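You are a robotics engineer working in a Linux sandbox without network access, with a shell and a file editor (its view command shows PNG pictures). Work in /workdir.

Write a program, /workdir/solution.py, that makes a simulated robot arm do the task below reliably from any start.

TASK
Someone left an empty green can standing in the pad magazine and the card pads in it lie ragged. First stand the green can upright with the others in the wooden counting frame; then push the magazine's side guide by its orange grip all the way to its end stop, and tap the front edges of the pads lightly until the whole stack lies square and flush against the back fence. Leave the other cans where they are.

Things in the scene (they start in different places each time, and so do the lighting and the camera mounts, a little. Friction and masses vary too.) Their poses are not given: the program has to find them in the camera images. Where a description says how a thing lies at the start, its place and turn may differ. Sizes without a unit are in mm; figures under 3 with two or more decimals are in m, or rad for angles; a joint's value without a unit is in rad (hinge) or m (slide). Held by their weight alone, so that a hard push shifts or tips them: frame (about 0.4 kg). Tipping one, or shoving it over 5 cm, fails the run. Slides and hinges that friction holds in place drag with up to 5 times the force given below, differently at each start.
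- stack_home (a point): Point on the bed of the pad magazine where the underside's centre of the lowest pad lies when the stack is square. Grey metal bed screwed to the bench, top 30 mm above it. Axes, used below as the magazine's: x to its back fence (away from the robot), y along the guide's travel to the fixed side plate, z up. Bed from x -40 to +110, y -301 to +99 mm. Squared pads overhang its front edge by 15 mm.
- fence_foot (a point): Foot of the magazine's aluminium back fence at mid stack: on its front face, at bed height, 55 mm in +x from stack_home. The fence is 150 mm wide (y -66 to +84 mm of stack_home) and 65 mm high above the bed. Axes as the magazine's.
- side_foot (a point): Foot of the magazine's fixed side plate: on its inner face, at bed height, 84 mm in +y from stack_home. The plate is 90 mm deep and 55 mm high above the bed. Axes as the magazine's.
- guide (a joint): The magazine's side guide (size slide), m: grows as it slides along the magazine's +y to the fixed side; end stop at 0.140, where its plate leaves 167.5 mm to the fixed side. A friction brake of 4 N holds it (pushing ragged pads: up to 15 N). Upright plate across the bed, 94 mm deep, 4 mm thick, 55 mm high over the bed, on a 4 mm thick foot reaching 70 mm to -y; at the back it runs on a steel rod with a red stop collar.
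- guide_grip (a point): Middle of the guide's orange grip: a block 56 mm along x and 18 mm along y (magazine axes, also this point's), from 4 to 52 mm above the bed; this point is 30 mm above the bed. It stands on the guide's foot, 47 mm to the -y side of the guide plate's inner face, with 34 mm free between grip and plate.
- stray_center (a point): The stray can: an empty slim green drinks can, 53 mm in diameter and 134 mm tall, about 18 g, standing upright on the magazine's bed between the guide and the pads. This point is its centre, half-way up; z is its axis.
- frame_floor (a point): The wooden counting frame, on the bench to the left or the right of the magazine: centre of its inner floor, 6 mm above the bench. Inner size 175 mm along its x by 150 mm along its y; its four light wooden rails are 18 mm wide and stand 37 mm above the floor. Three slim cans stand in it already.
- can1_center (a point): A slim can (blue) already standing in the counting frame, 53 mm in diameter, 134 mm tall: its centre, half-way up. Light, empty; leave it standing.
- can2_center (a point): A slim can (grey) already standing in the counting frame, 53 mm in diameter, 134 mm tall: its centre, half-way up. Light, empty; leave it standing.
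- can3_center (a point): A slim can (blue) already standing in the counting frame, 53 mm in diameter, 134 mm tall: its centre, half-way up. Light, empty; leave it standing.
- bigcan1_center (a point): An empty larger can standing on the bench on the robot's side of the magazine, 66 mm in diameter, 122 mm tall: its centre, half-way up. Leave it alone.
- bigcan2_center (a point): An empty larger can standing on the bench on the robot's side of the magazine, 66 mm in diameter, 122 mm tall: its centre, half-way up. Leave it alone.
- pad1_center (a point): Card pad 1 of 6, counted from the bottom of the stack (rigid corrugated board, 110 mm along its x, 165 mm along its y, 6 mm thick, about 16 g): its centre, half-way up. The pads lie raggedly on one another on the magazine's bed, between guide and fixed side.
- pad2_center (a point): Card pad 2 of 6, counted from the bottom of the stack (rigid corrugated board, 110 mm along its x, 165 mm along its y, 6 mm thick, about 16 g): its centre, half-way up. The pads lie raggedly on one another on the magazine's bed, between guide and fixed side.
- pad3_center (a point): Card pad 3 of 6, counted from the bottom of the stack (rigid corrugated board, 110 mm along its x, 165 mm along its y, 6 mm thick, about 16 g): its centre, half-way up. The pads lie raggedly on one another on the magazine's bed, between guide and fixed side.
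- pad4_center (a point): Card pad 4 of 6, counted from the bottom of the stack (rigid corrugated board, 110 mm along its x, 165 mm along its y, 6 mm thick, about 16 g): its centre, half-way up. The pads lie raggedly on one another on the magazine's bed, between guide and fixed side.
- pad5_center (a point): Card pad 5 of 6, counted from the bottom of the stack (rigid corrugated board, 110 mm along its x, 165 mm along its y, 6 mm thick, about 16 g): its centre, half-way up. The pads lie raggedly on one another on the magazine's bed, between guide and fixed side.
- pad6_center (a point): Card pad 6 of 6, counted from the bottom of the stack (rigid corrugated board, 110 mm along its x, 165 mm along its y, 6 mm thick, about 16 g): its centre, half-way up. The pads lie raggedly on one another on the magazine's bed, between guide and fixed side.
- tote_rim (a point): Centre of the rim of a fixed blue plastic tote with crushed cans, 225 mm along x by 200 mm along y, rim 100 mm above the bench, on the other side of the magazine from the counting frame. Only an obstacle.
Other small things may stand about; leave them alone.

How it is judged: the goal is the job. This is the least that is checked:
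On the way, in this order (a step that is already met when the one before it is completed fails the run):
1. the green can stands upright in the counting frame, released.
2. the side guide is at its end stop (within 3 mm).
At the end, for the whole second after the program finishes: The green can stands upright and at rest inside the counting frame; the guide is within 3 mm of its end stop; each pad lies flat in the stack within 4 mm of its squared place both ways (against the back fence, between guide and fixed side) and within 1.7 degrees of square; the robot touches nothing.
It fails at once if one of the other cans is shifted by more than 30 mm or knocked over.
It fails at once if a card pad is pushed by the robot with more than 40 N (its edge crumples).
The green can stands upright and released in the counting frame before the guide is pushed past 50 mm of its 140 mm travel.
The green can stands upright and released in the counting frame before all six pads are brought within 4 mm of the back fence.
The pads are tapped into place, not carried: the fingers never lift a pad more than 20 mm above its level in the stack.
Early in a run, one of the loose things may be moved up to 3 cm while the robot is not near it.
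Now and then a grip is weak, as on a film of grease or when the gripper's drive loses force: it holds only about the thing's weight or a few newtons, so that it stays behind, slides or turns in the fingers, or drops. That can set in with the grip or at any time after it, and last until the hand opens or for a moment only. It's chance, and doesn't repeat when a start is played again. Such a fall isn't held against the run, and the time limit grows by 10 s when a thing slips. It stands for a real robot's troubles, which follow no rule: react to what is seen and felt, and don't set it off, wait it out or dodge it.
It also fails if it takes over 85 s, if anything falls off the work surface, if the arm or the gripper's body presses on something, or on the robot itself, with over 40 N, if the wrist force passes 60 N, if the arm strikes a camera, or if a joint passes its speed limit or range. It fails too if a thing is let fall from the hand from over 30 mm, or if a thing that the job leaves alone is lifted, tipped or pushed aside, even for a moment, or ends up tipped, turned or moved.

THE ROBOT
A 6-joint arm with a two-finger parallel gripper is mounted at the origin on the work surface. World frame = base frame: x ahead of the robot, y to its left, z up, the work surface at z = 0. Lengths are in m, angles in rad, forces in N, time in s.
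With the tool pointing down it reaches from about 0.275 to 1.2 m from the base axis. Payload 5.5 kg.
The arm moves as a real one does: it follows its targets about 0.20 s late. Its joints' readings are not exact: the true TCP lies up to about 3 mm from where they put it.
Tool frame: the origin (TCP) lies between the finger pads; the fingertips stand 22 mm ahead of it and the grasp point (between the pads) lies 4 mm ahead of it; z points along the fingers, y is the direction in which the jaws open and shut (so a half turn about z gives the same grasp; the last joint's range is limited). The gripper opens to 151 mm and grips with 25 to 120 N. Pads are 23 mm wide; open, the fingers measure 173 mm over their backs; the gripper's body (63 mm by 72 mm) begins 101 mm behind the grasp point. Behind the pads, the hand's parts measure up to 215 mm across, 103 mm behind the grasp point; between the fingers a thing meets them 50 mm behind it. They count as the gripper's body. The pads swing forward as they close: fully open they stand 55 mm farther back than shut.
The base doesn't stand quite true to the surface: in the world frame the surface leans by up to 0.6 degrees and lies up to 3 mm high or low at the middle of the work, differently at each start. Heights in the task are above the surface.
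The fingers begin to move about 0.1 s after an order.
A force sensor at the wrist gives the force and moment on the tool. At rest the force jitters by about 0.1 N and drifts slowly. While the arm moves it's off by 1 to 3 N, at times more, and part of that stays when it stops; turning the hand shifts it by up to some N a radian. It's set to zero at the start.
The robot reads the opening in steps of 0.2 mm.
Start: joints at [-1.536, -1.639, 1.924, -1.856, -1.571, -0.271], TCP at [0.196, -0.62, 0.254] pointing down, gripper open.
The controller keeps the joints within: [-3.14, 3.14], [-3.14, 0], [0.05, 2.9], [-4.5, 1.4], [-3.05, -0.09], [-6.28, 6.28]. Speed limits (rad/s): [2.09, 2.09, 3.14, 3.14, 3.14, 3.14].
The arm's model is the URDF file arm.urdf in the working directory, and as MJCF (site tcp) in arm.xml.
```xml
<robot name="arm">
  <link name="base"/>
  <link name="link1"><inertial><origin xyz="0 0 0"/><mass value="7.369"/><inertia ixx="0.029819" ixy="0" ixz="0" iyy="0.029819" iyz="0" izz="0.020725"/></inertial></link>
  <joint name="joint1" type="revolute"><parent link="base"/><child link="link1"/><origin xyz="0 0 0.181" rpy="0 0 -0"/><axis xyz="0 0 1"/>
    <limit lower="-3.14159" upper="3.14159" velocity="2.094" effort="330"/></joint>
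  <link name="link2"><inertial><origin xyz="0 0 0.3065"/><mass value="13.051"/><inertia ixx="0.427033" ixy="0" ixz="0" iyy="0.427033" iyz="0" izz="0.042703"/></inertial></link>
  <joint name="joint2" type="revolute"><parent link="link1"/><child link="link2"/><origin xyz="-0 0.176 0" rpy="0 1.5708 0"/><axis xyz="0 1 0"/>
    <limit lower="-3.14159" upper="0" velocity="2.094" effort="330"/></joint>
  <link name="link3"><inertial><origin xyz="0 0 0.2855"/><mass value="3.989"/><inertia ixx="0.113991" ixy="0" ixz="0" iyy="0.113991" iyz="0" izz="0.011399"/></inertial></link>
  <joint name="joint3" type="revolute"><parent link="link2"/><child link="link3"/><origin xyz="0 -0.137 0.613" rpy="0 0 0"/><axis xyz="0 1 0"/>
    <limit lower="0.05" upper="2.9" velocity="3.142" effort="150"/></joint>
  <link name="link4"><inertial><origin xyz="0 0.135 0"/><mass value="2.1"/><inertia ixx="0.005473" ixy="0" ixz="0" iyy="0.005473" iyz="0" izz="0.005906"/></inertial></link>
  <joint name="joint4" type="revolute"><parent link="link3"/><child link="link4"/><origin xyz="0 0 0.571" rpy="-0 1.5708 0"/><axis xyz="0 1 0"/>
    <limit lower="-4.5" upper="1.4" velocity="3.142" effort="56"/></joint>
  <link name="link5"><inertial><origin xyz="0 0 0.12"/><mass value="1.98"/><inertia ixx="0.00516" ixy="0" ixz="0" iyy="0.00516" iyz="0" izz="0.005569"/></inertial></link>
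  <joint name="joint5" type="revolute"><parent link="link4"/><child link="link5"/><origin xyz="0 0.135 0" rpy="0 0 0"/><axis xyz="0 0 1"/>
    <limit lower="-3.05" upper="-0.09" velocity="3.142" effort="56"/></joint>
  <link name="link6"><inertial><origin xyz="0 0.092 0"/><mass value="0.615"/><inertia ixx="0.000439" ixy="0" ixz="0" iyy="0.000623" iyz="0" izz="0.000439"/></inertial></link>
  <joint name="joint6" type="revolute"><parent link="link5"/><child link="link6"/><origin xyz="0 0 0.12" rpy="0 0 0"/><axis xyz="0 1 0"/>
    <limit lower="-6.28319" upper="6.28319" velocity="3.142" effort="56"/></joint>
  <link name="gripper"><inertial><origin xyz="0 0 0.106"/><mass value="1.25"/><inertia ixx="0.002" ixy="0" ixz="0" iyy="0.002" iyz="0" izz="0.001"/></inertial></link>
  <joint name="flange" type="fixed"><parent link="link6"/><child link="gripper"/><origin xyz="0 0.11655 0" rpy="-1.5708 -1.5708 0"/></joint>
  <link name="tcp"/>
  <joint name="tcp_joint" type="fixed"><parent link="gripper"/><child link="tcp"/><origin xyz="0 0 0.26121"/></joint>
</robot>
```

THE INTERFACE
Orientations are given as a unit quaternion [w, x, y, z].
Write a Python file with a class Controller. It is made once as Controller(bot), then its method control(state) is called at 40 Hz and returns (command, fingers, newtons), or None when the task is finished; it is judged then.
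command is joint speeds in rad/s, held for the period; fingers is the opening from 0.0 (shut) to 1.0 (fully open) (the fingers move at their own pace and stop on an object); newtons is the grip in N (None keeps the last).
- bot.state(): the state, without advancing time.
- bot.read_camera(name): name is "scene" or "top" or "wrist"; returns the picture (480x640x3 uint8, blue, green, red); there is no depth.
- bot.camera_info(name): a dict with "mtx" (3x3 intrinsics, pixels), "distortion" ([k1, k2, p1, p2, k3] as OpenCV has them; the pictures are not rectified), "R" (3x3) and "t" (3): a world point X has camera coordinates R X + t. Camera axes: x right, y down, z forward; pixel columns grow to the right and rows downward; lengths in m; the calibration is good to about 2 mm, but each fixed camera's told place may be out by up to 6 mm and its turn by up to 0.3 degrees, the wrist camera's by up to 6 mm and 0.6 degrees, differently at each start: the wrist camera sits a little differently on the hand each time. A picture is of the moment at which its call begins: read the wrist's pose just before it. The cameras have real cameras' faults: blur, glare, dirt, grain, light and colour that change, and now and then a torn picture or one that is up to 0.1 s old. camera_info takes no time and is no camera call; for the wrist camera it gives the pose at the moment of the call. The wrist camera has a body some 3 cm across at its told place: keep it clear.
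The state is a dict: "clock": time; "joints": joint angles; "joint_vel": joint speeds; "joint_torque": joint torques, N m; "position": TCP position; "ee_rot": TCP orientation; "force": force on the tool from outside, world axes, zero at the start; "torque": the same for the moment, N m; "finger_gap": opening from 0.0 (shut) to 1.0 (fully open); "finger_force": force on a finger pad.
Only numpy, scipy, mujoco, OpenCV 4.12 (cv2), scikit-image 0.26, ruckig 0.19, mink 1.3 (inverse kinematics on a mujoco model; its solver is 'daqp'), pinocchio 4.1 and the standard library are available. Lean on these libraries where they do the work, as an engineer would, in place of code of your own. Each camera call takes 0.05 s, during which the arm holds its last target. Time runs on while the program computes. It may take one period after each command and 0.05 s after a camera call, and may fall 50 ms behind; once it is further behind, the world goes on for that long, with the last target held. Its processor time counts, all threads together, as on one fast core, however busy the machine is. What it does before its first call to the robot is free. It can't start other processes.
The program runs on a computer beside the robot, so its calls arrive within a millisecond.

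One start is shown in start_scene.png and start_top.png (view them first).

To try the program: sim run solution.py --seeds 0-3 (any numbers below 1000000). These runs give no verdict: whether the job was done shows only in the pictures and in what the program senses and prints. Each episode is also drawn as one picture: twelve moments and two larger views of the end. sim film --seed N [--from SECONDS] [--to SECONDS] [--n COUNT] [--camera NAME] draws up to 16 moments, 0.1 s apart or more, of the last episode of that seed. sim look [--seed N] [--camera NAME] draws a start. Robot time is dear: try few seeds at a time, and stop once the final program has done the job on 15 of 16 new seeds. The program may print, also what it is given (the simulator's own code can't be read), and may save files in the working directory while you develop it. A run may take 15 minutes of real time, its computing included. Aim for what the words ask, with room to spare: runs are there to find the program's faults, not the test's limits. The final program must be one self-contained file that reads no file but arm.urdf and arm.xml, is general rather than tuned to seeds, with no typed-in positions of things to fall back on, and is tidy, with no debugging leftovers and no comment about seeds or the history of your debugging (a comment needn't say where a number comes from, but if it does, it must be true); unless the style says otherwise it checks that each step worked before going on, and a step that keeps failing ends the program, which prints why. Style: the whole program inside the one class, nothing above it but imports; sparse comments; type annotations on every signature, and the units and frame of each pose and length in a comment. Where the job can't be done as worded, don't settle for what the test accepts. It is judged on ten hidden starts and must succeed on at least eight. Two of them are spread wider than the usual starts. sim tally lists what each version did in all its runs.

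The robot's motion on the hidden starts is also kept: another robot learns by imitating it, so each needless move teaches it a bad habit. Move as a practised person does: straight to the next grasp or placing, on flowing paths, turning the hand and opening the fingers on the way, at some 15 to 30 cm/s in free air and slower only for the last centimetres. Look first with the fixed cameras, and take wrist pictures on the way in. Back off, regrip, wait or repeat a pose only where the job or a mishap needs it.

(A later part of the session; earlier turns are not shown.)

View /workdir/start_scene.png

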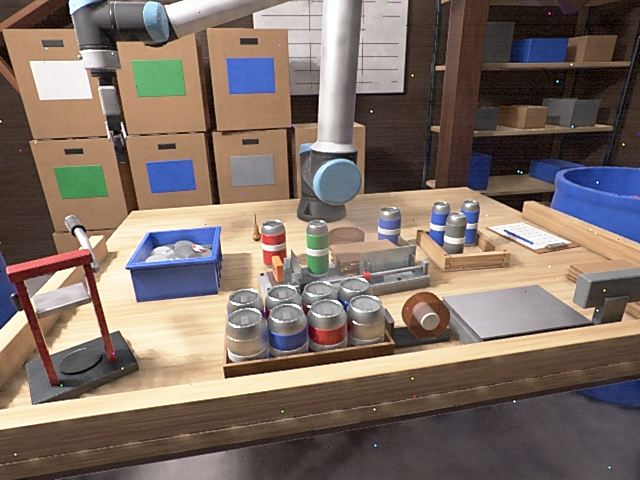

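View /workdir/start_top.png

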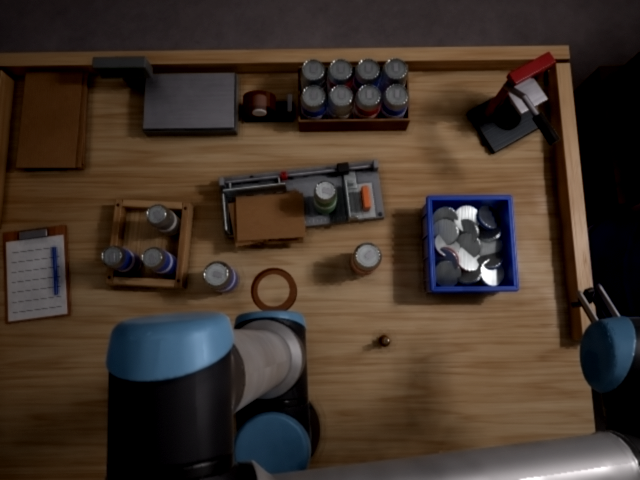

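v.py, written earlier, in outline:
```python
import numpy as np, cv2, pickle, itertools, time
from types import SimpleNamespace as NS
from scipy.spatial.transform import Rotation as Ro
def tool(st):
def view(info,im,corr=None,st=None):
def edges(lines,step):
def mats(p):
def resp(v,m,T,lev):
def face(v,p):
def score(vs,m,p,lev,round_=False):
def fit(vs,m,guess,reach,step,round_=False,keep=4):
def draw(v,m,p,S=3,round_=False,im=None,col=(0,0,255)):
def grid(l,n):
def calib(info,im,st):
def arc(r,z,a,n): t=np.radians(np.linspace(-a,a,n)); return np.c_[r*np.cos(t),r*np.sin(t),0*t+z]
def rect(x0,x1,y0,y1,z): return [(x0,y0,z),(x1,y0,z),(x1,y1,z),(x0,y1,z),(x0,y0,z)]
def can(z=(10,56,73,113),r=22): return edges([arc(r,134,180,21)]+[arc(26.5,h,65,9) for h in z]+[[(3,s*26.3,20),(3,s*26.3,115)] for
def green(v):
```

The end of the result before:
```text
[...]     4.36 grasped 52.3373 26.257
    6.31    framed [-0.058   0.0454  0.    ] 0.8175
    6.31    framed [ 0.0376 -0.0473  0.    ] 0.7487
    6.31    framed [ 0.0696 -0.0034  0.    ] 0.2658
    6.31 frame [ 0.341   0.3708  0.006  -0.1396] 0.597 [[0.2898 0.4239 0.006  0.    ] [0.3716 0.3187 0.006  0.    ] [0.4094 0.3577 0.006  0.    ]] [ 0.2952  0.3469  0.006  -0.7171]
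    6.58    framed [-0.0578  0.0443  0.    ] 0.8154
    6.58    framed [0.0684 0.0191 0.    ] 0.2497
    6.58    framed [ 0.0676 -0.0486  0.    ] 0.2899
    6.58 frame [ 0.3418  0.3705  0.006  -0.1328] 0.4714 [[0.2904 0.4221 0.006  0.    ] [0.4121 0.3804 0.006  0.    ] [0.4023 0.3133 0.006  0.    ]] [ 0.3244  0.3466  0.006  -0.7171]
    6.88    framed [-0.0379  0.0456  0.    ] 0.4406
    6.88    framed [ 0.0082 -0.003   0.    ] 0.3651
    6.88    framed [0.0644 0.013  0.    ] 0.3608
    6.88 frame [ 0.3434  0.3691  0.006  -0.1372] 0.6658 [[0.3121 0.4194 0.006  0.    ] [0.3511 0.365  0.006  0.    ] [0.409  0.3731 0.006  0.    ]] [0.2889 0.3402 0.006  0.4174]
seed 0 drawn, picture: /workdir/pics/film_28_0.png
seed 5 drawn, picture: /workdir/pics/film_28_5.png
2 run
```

```bash
cd /workdir; cat > sh.py <<'E'
import sys,pickle,cv2,numpy as np
from v import grid
d=pickle.load(open(f'r/{sys.argv[1]}.pk','rb'))
ims=[]
for k,(n,i,im,st) in enumerate(d['pics']):
    if len(sys.argv)>2 and not eval(sys.argv[2]): continue
    im=im.copy();cv2.putText(im,f'{k} {st["clock"]:.2f}',(5,20),0,.7,(0,0,255),2);ims.append(im)
cv2.imwrite('m.png',grid(ims,3 if len(ims)<=9 else 4))
E
python sh.py 0 'k>2'
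```

View /workdir/m.png

View /workdir/pics/film_28_0.png

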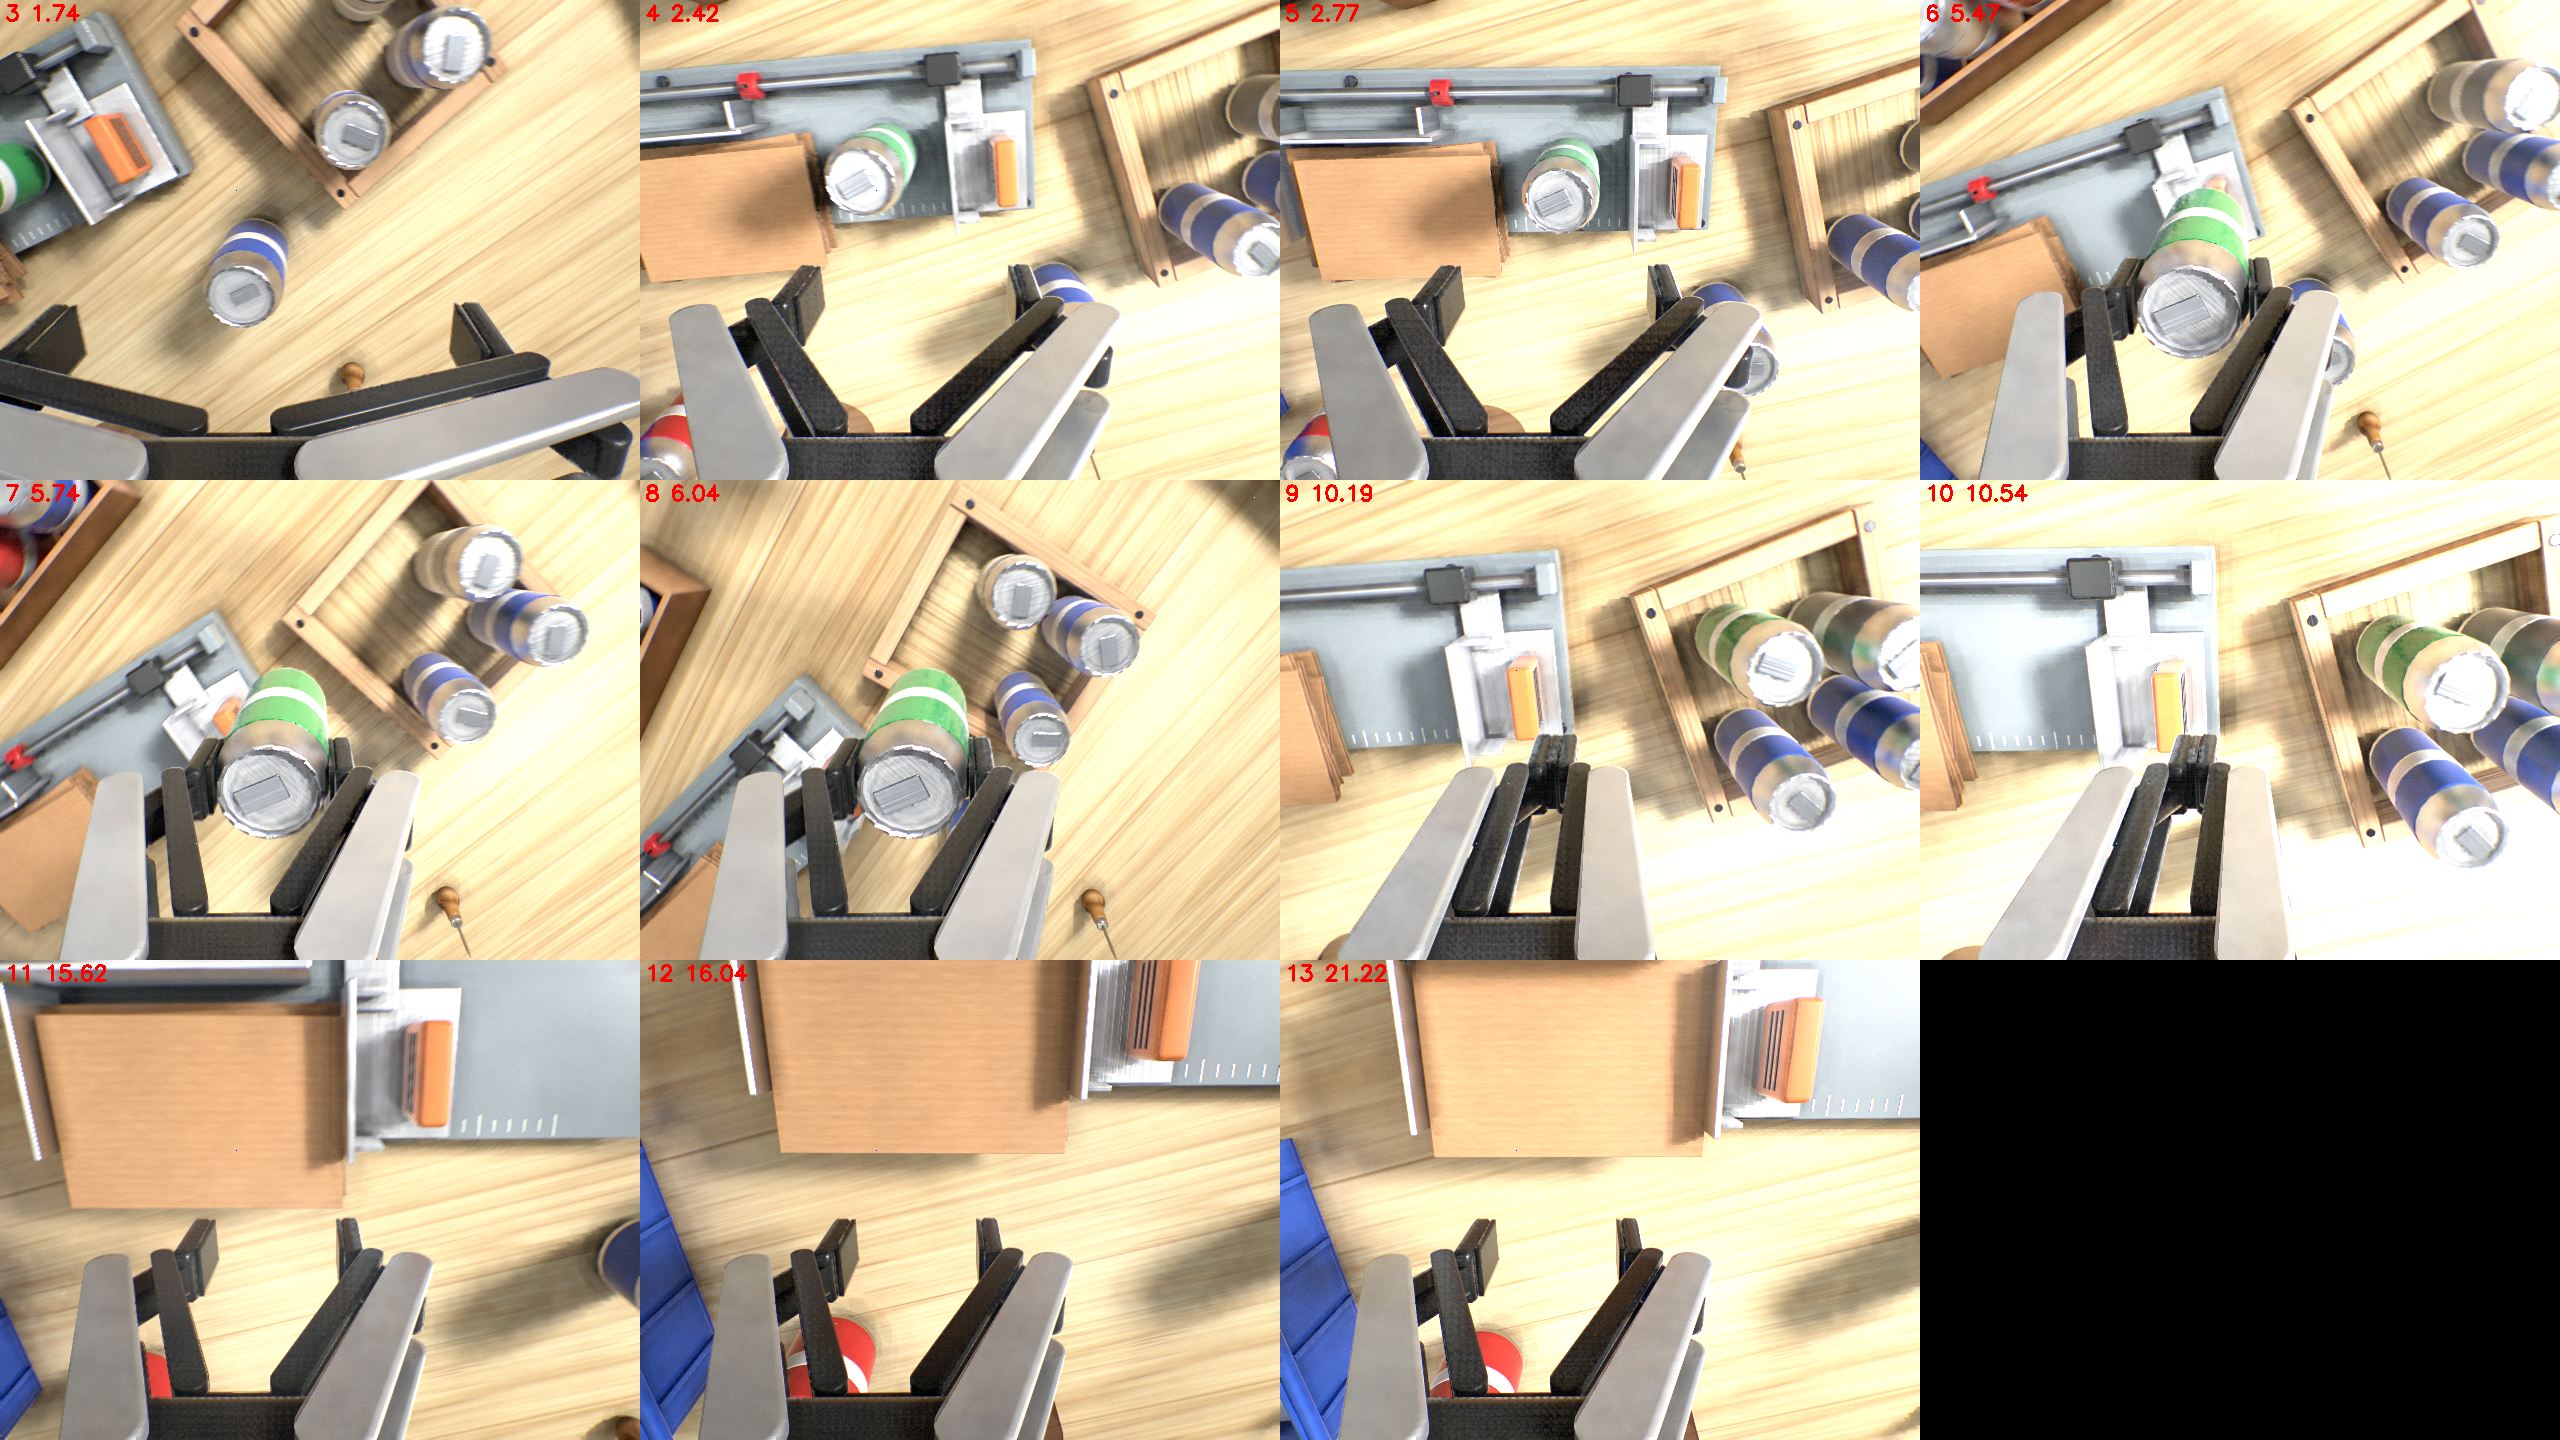

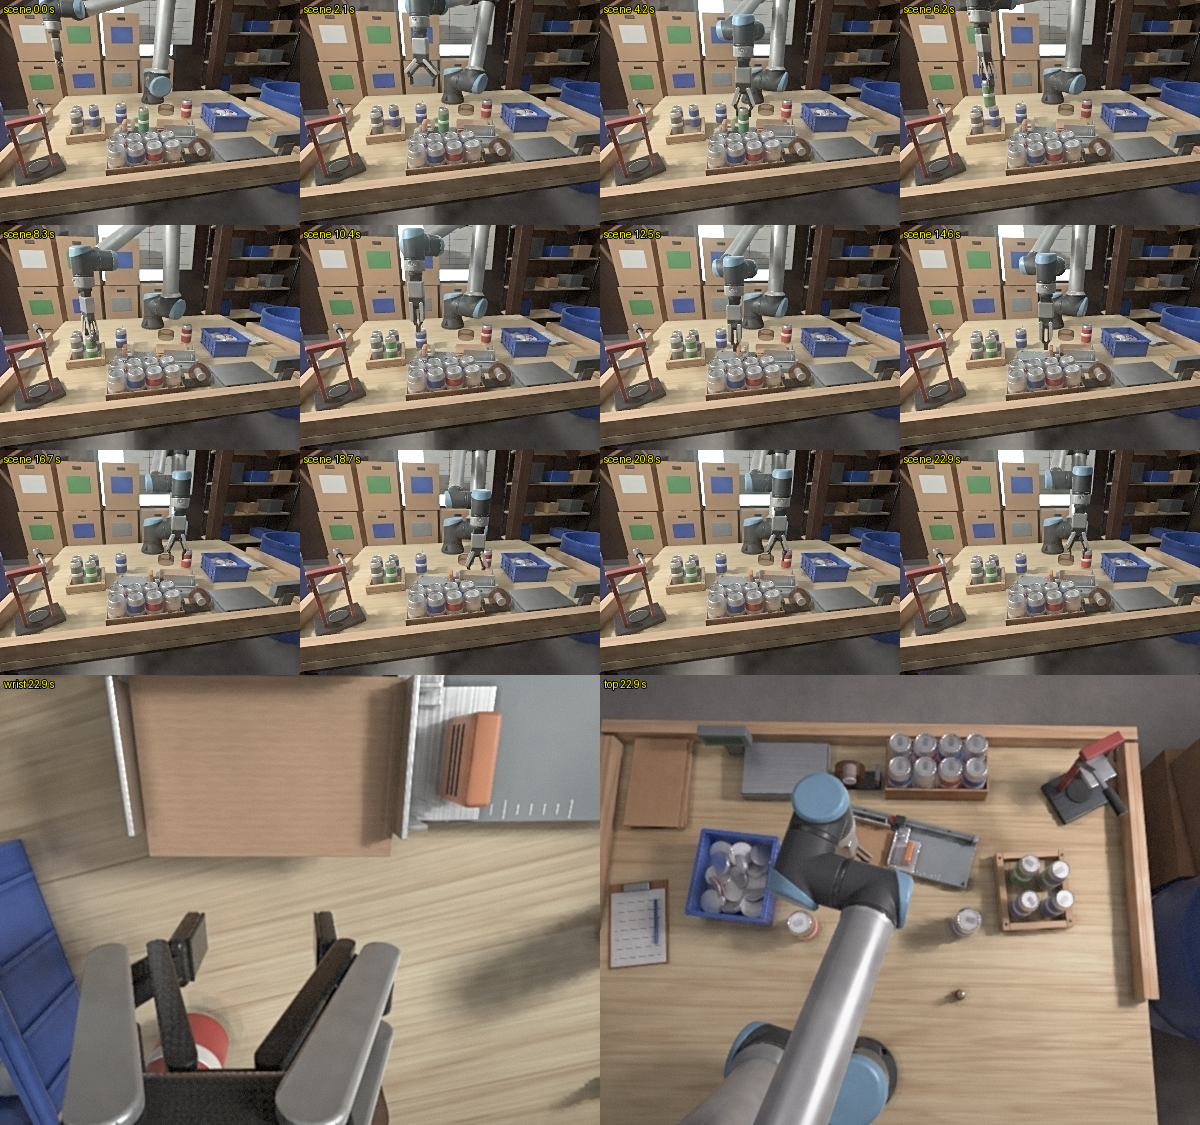

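```bash
cd /workdir; cat > fl.py <<'E'
import sys,pickle,numpy as np
from v import *
d=pickle.load(open(f'r/{sys.argv[1]}.pk','rb'));m=d['mag'];R=mats(m[None])[0,:3,:3]
for a in sys.argv[2:]:
  t0,t1,k=eval(a)
  for st,g,c in [l for l in d['log'] if t0<=l[0]['clock']<=t1][::k]:
    print(f"{st['clock']:.3f}",((st['position']-m[:3])@R*1e3).round(1),(st['force']@R).round(1),(st['torque']@R).round(2),round(st['finger_gap']*151,1),round(st['finger_force'],1))
  print()
E
python fl.py 0 3.7,4.5,2 7.7,8.8,1 11.4,13.7,6 13.7,14.4,1 18,19.3,4 19.3,20,1; sim film --seed 5 --from 5 --to 9 --n 12 --camera wrist
```

```text
3.717 [  24.6 -170.6  129.8] [-0.6 -0.5 -0.3] [0.   0.02 0.  ] 90.0 0.0
3.767 [  24.6 -170.6  125. ] [-0.3 -0.4 -0.1] [-0.02  0.03 -0.  ] 90.0 0.0
3.817 [  24.6 -170.5  120.5] [ 0.2 -0.2 -0.6] [-0.01  0.01 -0.01] 90.0 0.0
3.867 [  24.5 -170.5  116.7] [-0.3 -0.1 -0.9] [-0.01  0.03  0.  ] 90.0 0.0
3.917 [  24.4 -170.5  113.8] [-0.4 -0.1 -1.2] [ 0.    0.02 -0.  ] 90.0 0.0
3.967 [  24.4 -170.5  111.8] [-0.7 -0.2 -0.9] [-0.02  0.02  0.01] 87.5 0.0
4.017 [  24.4 -170.5  110.6] [-0.8  0.1 -0.5] [-0.01  0.02  0.  ] 79.8 0.0
4.067 [  24.4 -170.5  109.9] [-0.6 -0.1 -0.2] [0.01 0.02 0.01] 71.7 0.0
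4.117 [  24.5 -170.5  109.4] [-0.4 -0.2 -0.3] [-0.    0.03  0.01] 63.6 0.0
4.167 [  24.5 -170.5  109.2] [-0.6 -0.2 -0.3] [0.   0.01 0.01] 55.7 0.0
4.217 [  24.8 -170.6  109.4] [-0.2 -0.2  1.7] [-0.   -0.02 -0.  ] 52.2 31.3
4.267 [  24.9 -170.6  109.3] [-0.5 -0.1  4.6] [0.08 0.08 0.02] 52.2 31.6
4.317 [  24.9 -170.6  109.3] [-0.7  0.   4.5] [0.08 0.13 0.02] 52.2 31.6
4.367 [  24.8 -170.6  109.4] [-0.4 -0.3  1.1] [-0.07 -0.04 -0.01] 52.2 31.4
4.417 [  24.6 -170.5  109.7] [-0.8  0.  -1. ] [-0.    0.03  0.01] 52.2 31.2
4.467 [  24.4 -170.5  110.8] [-0.5  0.1 -1.5] [0.   0.02 0.  ] 52.2 31.2

7.717 [  33.4 -435.7   96.9] [-0.2  0.3 -1. ] [0.   0.02 0.01] 52.2 31.3
7.742 [  33.4 -435.7   95.7] [-0.4  0.3 -0.8] [ 0.01  0.01 -0.01] 52.2 31.3
7.767 [  33.4 -435.7   94.6] [-0.3  0.3 -0.6] [0.02 0.   0.  ] 52.2 31.3
7.792 [  33.4 -435.7   93.7] [-0.2  0.4 -0.6] [ 0.    0.01 -0.  ] 52.2 31.3
7.817 [  33.4 -435.7   92.9] [-0.1  0.4 -0.5] [ 0.  0. -0.] 52.2 31.3
7.842 [  33.5 -435.7   92.2] [-0.1  0.2 -0.2] [0.01 0.01 0.  ] 52.2 31.3
7.867 [  33.5 -435.8   91.5] [-0.   0.1 -0.1] [ 0.01  0.   -0.  ] 52.2 31.3
7.892 [  33.5 -435.8   90.9] [ 0.   0.3 -0.1] [0.   0.01 0.01] 52.2 31.3
7.917 [  33.5 -435.8   90.3] [-0.3  0.6 -0.1] [-0.    0.01  0.  ] 52.2 31.3
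7.942 [  33.5 -435.8   89.7] [-0.2  0.2 -0.1] [-0.    0.01 -0.  ] 52.2 31.3
7.967 [  33.5 -435.8   89.1] [-0.2  0.  -0.2] [0.   0.01 0.01] 52.2 31.3
7.992 [  33.5 -435.8   88.6] [-0.4 -0.3 -0.2] [0. 0. 0.] 52.2 31.3
8.017 [  33.5 -435.8   88. ] [-0.2 -0.2 -0.2] [ 0.01  0.01 -0.01] 52.2 31.3
8.042 [  33.5 -435.8   87.5] [-0.2  0.2 -0.3] [-0.    0.01  0.01] 52.2 31.3
8.067 [  33.5 -435.8   87. ] [-0.3  0.3 -0.2] [ 0. -0.  0.] 52.2 31.3
8.092 [  33.5 -435.8   86.5] [-0.2  0.3 -0. ] [0.02 0.01 0.01] 52.2 31.3
8.117 [  33.5 -435.8   85.9] [-0.3  0.2 -0.1] [-0.  0.  0.] 52.2 31.3
8.142 [  33.5 -435.8   85.4] [-0.3 -0.  -0.1] [-0.  0. -0.] 52.2 31.3
8.167 [  33.5 -435.8   84.9] [-0.4  0.  -0.1] [0.01 0.   0.  ] 52.2 31.3
8.192 [  33.5 -435.8   84.4] [-0.2  0.3 -0.1] [0.01 0.   0.  ] 52.2 31.3
8.217 [  33.5 -435.8   83.9] [-0.4  0.1 -0. ] [-0.    0.01 -0.01] 52.2 31.3
8.242 [  33.7 -435.9   83.6] [-0.1 -1.  10.1] [-0.18  0.22  0.01] 52.2 32.0
8.267 [  33.9 -436.2   83.5] [-5.4  3.3 23. ] [1.33 2.19 0.02] 52.2 33.1
8.292 [  34.1 -436.4   83.4] [-7.8  5.  31.2] [1.97 3.21 0.  ] 52.2 33.8
8.317 [  34.3 -436.5   83.5] [-8.8  5.4 32.8] [ 2.26  3.64 -0.01] 52.2 33.9
8.342 [  34.4 -436.6   83.6] [-8.   4.9 26.5] [ 2.1   3.3  -0.01] 52.2 33.5
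8.367 [  34.3 -436.5   83.4] [ 0.2 -1.2 -0.3] [-0.14 -0.1   0.  ] 54.7 0.0
8.392 [  34.  -436.2   83.1] [-0.5  0.  -0.2] [0.04 0.03 0.01] 58.4 0.0
8.417 [  33.8 -436.    82.9] [-0.7  0.2 -0.2] [0.04 0.06 0.  ] 62.4 0.0
8.442 [  33.7 -435.9   82.9] [-0.6  0.  -0. ] [0.01 0.03 0.01] 65.2 0.0
8.467 [  33.7 -435.9   83. ] [-0.5 -0.1  0.1] [0.01 0.02 0.01] 66.0 0.0
8.492 [  33.7 -435.9   83.1] [-0.3 -0.   0.1] [ 0.01  0.02 -0.01] 66.0 0.0
8.517 [  33.7 -435.9   83.2] [-0.4  0.   0. ] [-0.01  0.02 -0.  ] 66.0 0.0
8.542 [  33.7 -435.9   83.3] [-0.2  0.   0.1] [0.   0.01 0.02] 66.0 0.0
8.567 [  33.7 -435.9   83.4] [-0.2  0.1  0. ] [-0.    0.01  0.  ] 66.0 0.0
8.592 [  33.7 -435.9   83.4] [-0.3  0.  -0. ] [-0.01  0.01 -0.01] 66.0 0.0
8.617 [  33.7 -436.    83.5] [-0.3 -0.2 -0. ] [0.01 0.01 0.  ] 66.0 0.0
8.642 [  33.7 -435.9   83.5] [-0.3 -0.1 -0. ] [-0.    0.01  0.  ] 66.0 0.0
8.667 [  33.7 -436.    83.5] [-0.3 -0.1 -0.1] [-0.    0.03 -0.01] 66.0 0.0
8.692 [  33.7 -435.9   83.6] [-0.3 -0.  -0.1] [0.01 0.01 0.  ] 66.0 0.0
8.717 [  33.7 -435.9   83.7] [-0.2 -0.1 -0.1] [-0.01  0.01  0.01] 66.0 0.0
8.742 [  33.6 -435.9   83.9] [-0.2  0.  -0.3] [-0.    0.02 -0.01] 66.0 0.0
8.767 [  33.6 -435.9   84.2] [ 0.1  0.1 -0.7] [0.   0.02 0.01] 66.0 0.0
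8.792 [  33.6 -435.9   84.7] [ 0.   0.1 -0.8] [-0.01  0.01  0.01] 66.0 0.0

11.417 [   7.  -291.    47.5] [ -2.9 -10.9  -0. ] [-3.73  0.95  0.07] -0.0 4.8
11.567 [   7.1 -281.9   47.5] [-4.8 -9.9  3.4] [-3.62  1.59  0.09] -0.0 4.9
11.717 [   7.1 -271.6   47.4] [ -4.2 -10.4   3.9] [-3.62  1.52  0.07] -0.0 4.9
11.867 [   7.2 -261.2   47.4] [ -4.7 -10.3   3.7] [-3.61  1.45  0.07] -0.0 4.9
12.017 [   7.2 -250.7   47.5] [ -4.  -10.5   3.5] [-3.63  1.38  0.08] -0.0 4.9
12.167 [   7.2 -240.1   47.5] [ -3.9 -10.1   3.7] [-3.61  1.33  0.07] -0.0 4.9
12.317 [   7.3 -229.6   47.5] [-3.7 -9.6  4.2] [-3.59  1.27  0.06] -0.0 4.9
12.467 [   7.3 -219.1   47.5] [-4.  -9.4  4.5] [-3.62  1.21  0.06] -0.0 4.9
12.617 [   7.3 -208.6   47.5] [-3.7 -9.8  4.8] [-3.6   1.15  0.06] -0.0 4.9
12.767 [   7.3 -198.1   47.5] [-3.5 -9.9  4.7] [-3.6   1.09  0.06] -0.0 4.9
12.917 [   7.4 -187.6   47.5] [ -3.1 -10.3   4.4] [-3.62  1.04  0.08] -0.0 4.9
13.067 [   7.4 -177.1   47.5] [-2.9 -9.8  5.2] [-3.66  1.08  0.06] -0.0 4.9
13.217 [   7.4 -166.8   47.5] [ -3.  -10.2   5.1] [-3.67  0.95  0.06] -0.0 5.0
13.367 [   7.4 -160.    47.5] [ -3.1 -10.    5.2] [-3.72  0.95  0.05] -0.0 5.1
13.517 [   7.4 -157.7   47.5] [ -3.6 -11.4   5.3] [-4.23  1.02  0.06] -0.0 5.7
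13.667 [   7.4 -156.    47.5] [ -3.3 -13.1   5.2] [-4.74  1.11  0.08] -0.0 6.4

13.717 [   7.4 -155.5   47.5] [ -3.5 -13.7   5. ] [-5.02  1.11  0.07] -0.0 6.8
13.742 [   7.4 -155.2   47.5] [ -3.4 -13.6   5.1] [-4.94  1.1   0.05] -0.0 6.7
13.767 [   7.4 -154.9   47.6] [ -3.4 -13.5   5.3] [-4.91  1.11  0.08] -0.0 6.6
13.792 [   7.4 -154.6   47.5] [ -3.5 -13.9   5.2] [-4.96  1.14  0.07] -0.0 6.7
13.817 [   7.4 -154.3   47.5] [ -3.4 -13.9   5.2] [-5.    1.14  0.06] -0.0 6.7
13.842 [   7.4 -154.    47.5] [ -3.6 -14.4   5.3] [-5.16  1.15  0.07] -0.0 6.9
13.867 [   7.4 -153.8   47.5] [ -3.7 -14.3   5.4] [-5.18  1.18  0.07] -0.0 6.9
13.892 [   7.4 -153.5   47.5] [ -3.6 -13.8   5.4] [-5.12  1.16  0.08] -0.0 7.0
13.917 [   7.4 -153.3   47.6] [ -4.  -19.4   4.5] [-7.14  1.29  0.08] -0.0 9.6
13.942 [   7.4 -153.2   47.6] [ -3.9 -21.8   3.5] [-8.06  1.22  0.08] -0.0 10.8
13.967 [   7.4 -153.1   47.6] [ -3.9 -24.4   3. ] [-9.05  1.19  0.07] -0.0 12.1
13.992 [   7.4 -153.    47.6] [ -3.8 -27.    2.4] [-10.05   1.2    0.08] -0.0 13.4
14.017 [   7.4 -152.9   47.6] [ -3.8 -29.5   1.6] [-11.01   1.2    0.07] -0.0 14.7
14.042 [   7.4 -152.9   47.6] [ -3.5 -29.2   0.4] [-11.11   1.08   0.08] -0.0 14.9
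14.067 [   7.4 -153.1   47.7] [ -3.1 -25.7  -0.2] [-9.71  0.93  0.07] -0.0 12.9
14.092 [   7.4 -153.2   47.7] [ -3.  -22.4  -0.5] [-8.38  0.86  0.07] -0.0 11.2
14.117 [   7.4 -153.4   47.7] [ -2.5 -18.6  -0.4] [-6.93  0.77  0.07] -0.0 9.2
14.142 [   7.4 -153.5   47.7] [ -2.4 -14.3  -0.4] [-5.36  0.68  0.05] -0.0 7.2
14.167 [   7.4 -153.7   47.7] [-2.2 -9.6  0.4] [-3.62  0.59  0.05] -0.0 4.9
14.192 [   7.4 -153.8   47.6] [-1.8 -4.8  1. ] [-1.78  0.5   0.04] -0.0 2.5
14.217 [   7.4 -154.1   47.6] [-0.8 -0.6  0.3] [-0.21  0.11  0.  ] -0.0 0.3
14.242 [   7.4 -154.5   47.6] [-0.7  0.3 -0.1] [ 0.07  0.04 -0.  ] -0.0 0.0
14.267 [   7.4 -155.1   47.6] [-0.7 -0.2 -0.1] [0.06 0.03 0.01] -0.0 0.0
14.292 [   7.4 -155.8   47.6] [-0.6  0.1 -0. ] [0.01 0.03 0.  ] -0.0 0.0
14.317 [   7.4 -156.5   47.6] [-0.7 -0.2  0. ] [-0.01  0.03  0.01] -0.0 0.0
14.342 [   7.4 -157.3   47.6] [-0.6 -0.4 -0.1] [-0.05  0.01  0.01] -0.0 0.0
14.367 [   7.4 -158.    47.7] [-0.6 -0.4 -0.3] [-0.06  0.01  0.01] 0.0 0.0
14.392 [   7.3 -158.6   47.9] [-0.4 -0.6 -0.5] [-0.07  0.03 -0.  ] 0.0 0.0

18.017 [-87.7   0.   15.2] [-1.3 -0.4 -0.2] [-0.09  0.19 -0.01] 60.0 0.2
18.117 [-83.8  -0.   15.1] [-0.9 -0.2 -0.2] [-0.09  0.17 -0.01] 60.0 0.2
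18.217 [-79.8  -0.   15.1] [-1.2 -0.9 -0.3] [-0.04  0.18 -0.  ] 60.0 0.2
18.317 [-76.4  -0.   15.1] [-0.5 -0.4 -0.1] [-0.03  0.11  0.  ] 60.0 0.2
18.417 [-74.6  -0.   15.1] [-1.  -0.4  0.1] [-0.03  0.2   0.01] 60.0 0.2
18.517 [-73.6   0.   15.1] [-1.  -0.4  0.1] [-0.02  0.2   0.  ] 60.0 0.2
18.617 [-72.8   0.   15.1] [-1.1 -0.2  0. ] [-0.02  0.2   0.  ] 60.0 0.2
18.717 [-72.    0.   15.1] [-1.1 -0.3 -0. ] [-0.02  0.21 -0.  ] 60.0 0.2
18.817 [-71.2   0.   15.1] [-1.3  0.  -0.1] [-0.03  0.22  0.  ] 60.0 0.3
18.917 [-70.4   0.   15. ] [-0.9 -0.2 -0.1] [-0.02  0.24  0.01] 60.0 0.3
19.017 [-69.6   0.   15.1] [-1.2 -0.5 -0.2] [-0.03  0.33 -0.  ] 60.0 0.4
19.117 [-68.8   0.   15. ] [-1.1 -0.3  0. ] [-0.02  0.27 -0.  ] 60.0 0.3
19.217 [-68.   0.  15.] [-1.7 -0.   0.2] [0.02 0.44 0.01] 60.0 0.5

19.317 [-67.3   0.   15. ] [-1.8 -0.3 -0.1] [-0.01  0.47  0.01] 60.0 0.6
19.342 [-67.1   0.   15. ] [-1.9 -0.2 -0.3] [0.03 0.53 0.02] 60.0 0.7
19.367 [-66.9   0.   15. ] [-2.  -0.2 -0.3] [0.02 0.52 0.01] 60.0 0.7
19.392 [-66.7   0.   15. ] [-2.  -0.1 -0.3] [0.03 0.53 0.01] 60.0 0.7
19.417 [-66.5   0.   15. ] [-1.9 -0.1 -0.2] [0.03 0.53 0.01] 60.0 0.7
19.442 [-66.3   0.   15. ] [-2.   0.  -0.3] [0.04 0.55 0.01] 60.0 0.7
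19.467 [-66.1   0.   15. ] [-2.7 -0.3  0.1] [-0.01  0.8   0.05] 60.0 1.0
19.492 [-66.   0.  15.] [-5.2 -0.6  2.2] [-0.1   1.84  0.12] 60.0 2.5
19.517 [-66.    0.   14.9] [-7.  -0.7  3.5] [-0.12  2.45  0.15] 60.0 3.3
19.542 [-65.9   0.   14.8] [-8.6 -0.7  4.4] [-0.11  3.02  0.18] 60.0 4.0
19.567 [-65.8   0.   14.8] [-10.1  -0.8   5.2] [-0.15  3.59  0.22] 60.0 4.8
19.592 [-65.8   0.   14.7] [-10.3  -0.6   5.3] [-0.12  3.68  0.24] 60.0 5.0
19.617 [-65.9   0.   14.6] [-8.6 -0.6  4.5] [-0.12  3.06  0.21] 60.0 4.1
19.642 [-65.9   0.   14.7] [-7.  -0.5  3.5] [-0.14  2.43  0.17] 60.0 3.3
19.667 [-66.    0.   14.7] [-4.6 -0.5  1.4] [-0.15  1.56  0.13] 60.0 2.1
19.692 [-66.1   0.   14.7] [-1.8 -0.4 -0.4] [-0.13  0.57  0.06] 60.0 0.8
19.717 [-66.2   0.   14.8] [-0.4 -0.1 -0.1] [-0.01  0.01  0.01] 60.0 0.0
19.742 [-66.4  -0.   14.9] [-0.1 -0.2  0.1] [-0.01 -0.08  0.  ] 60.0 0.0
19.767 [-66.9  -0.   14.9] [ 0.2 -0.2  0.1] [-0.01 -0.09  0.  ] 60.0 0.0
19.792 [-67.5  -0.   15. ] [-0.1 -0.1 -0.1] [ 0.   -0.08  0.  ] 60.0 0.0
19.817 [-68.4  -0.   15. ] [-0.1 -0.5  0.1] [-0.02 -0.06  0.  ] 60.0 0.0
19.842 [-69.4  -0.   15. ] [-0.3 -0.5 -0.4] [-0.   -0.03 -0.  ] 60.0 0.0
19.867 [-70.6  -0.   15. ] [-0.4 -0.7 -0.5] [-0.01 -0.02  0.  ] 60.0 0.0
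19.892 [-71.8  -0.   15. ] [-0.6 -0.5 -0.2] [-0.02 -0.    0.01] 60.0 0.0
19.917 [-73.1  -0.   15. ] [-0.4 -0.5  0.1] [-0.    0.01  0.  ] 60.0 0.0
19.942 [-74.4  -0.   15.1] [-0.8 -0.4 -0.1] [-0.01  0.07  0.  ] 60.0 0.0
19.967 [-75.6   0.   15.1] [-0.7 -0.5  0.1] [-0.01  0.08  0.01] 60.0 0.0
19.992 [-76.8   0.   15.1] [-0.6 -0.2 -0. ] [-0.01  0.09  0.  ] 60.0 0.0

picture: /workdir/pics/part_0_5.png
```

View /workdir/pics/part_0_5.png

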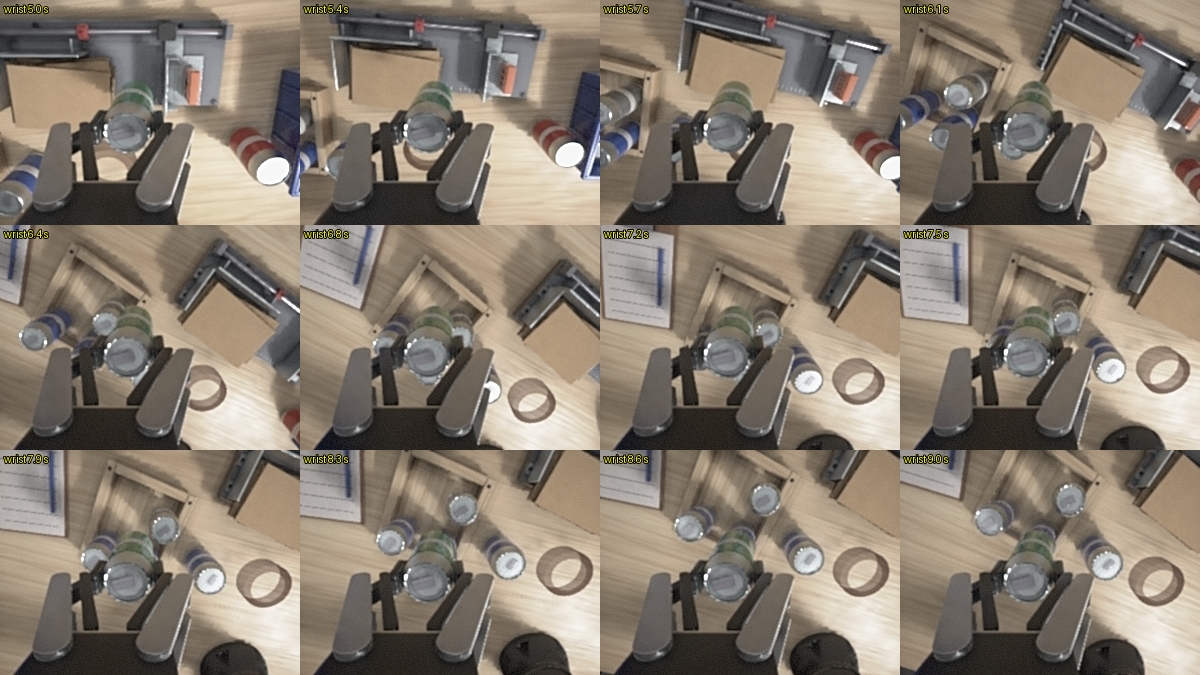

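```bash
cd /workdir; cat > t.py <<'E'
from v import *
d=pickle.load(open('r/0.pk','rb'))
o=[]
def ortho(v,p,z,x=(-120,120),y=(-110,110),S=4):
    Y,X=np.meshgrid(np.arange(y[1]*S,y[0]*S,-1)/S,np.arange(x[1]*S,x[0]*S,-1)/S)
    a=np.stack([X/1e3,Y/1e3,0*X+z/1e3,0*X+1],-1)@(v.P@mats(p[None])[0]).T
    o=cv2.remap(v.im,(a[...,:2]/a[...,2:]).astype('f4'),None,cv2.INTER_CUBIC)
    for q in FRAME.mean(1)*1e3: cv2.circle(o,(int((y[1]-q[1])*S),int((x[1]-q[0])*S)),2,(0,0,255),-1)
    return o
for k in (7,9):
    n,i,im,st=d['pics'][k]; v=view(i,im,[-0.0014,0.0015,-0.0019,-0.0085],st)
    p,s=fit([v],FRAME,d['frame'],[.01,.01,.004,.02],[.003,.003,.004,.02]);print(p,s);o.append(ortho(v,p,37))
cv2.imwrite('m.png',np.hstack(o))
E
python t.py
```

View /workdir/m.png

```text
[ 0.4798 -0.4507  0.0005  0.056 ] 0.61567616
[ 0.481  -0.45    0.004   0.0666] 0.62764525
```

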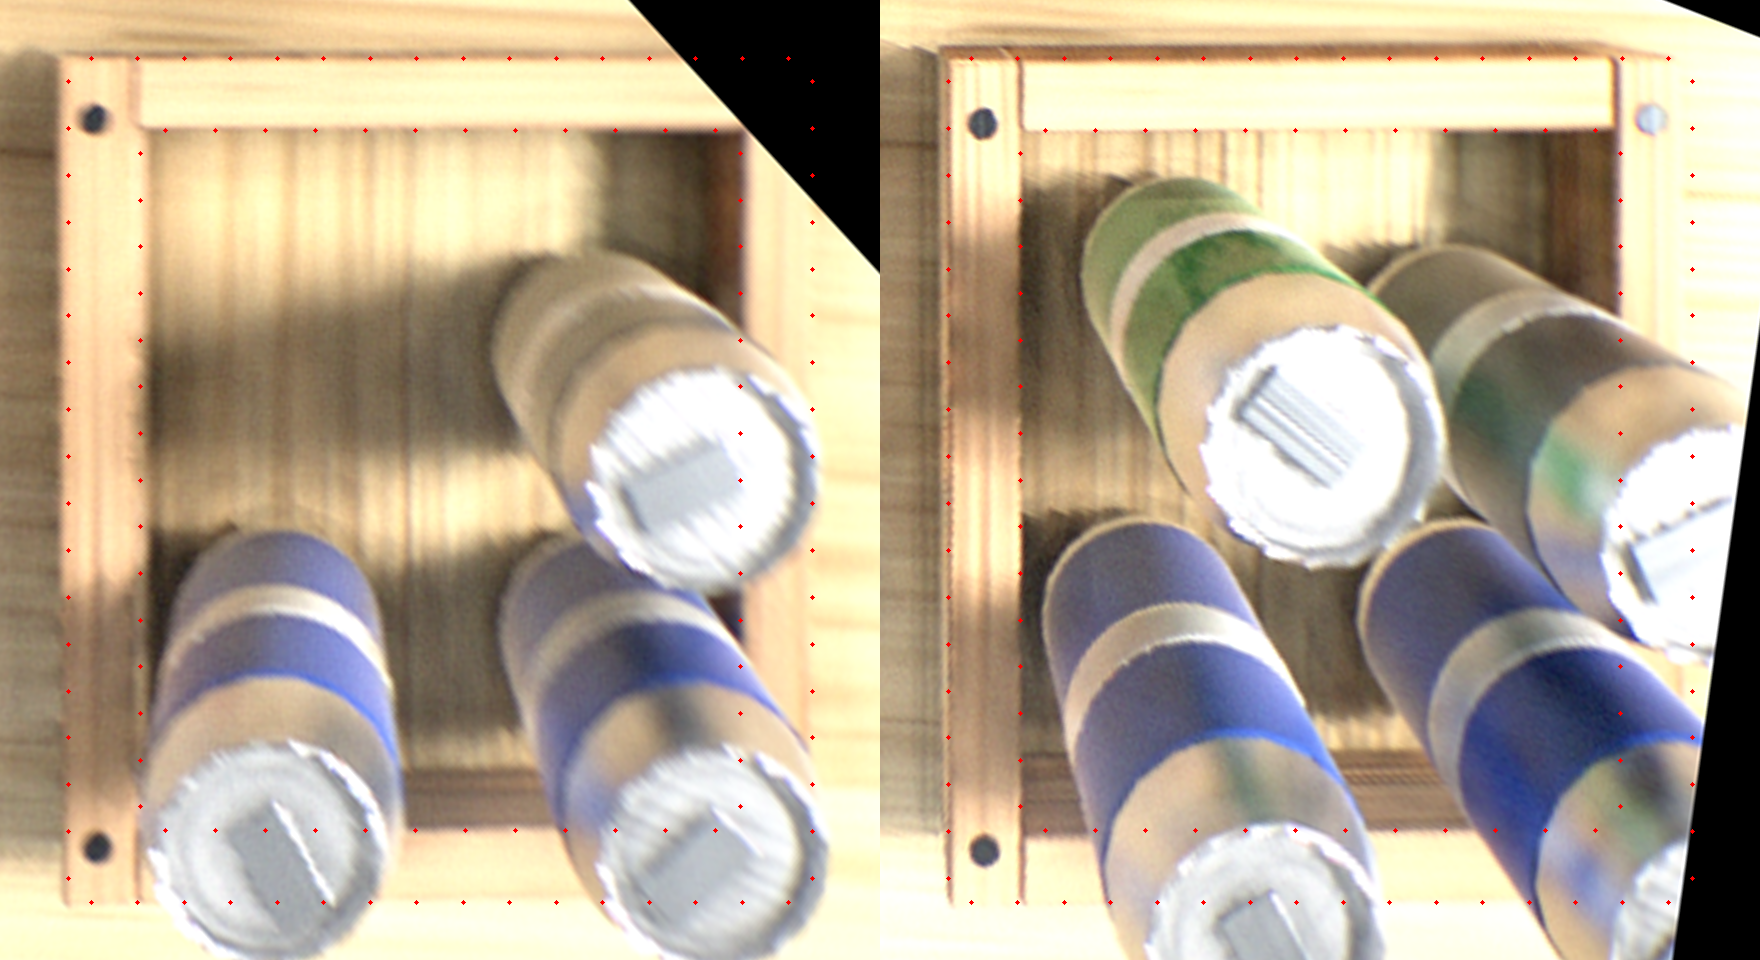

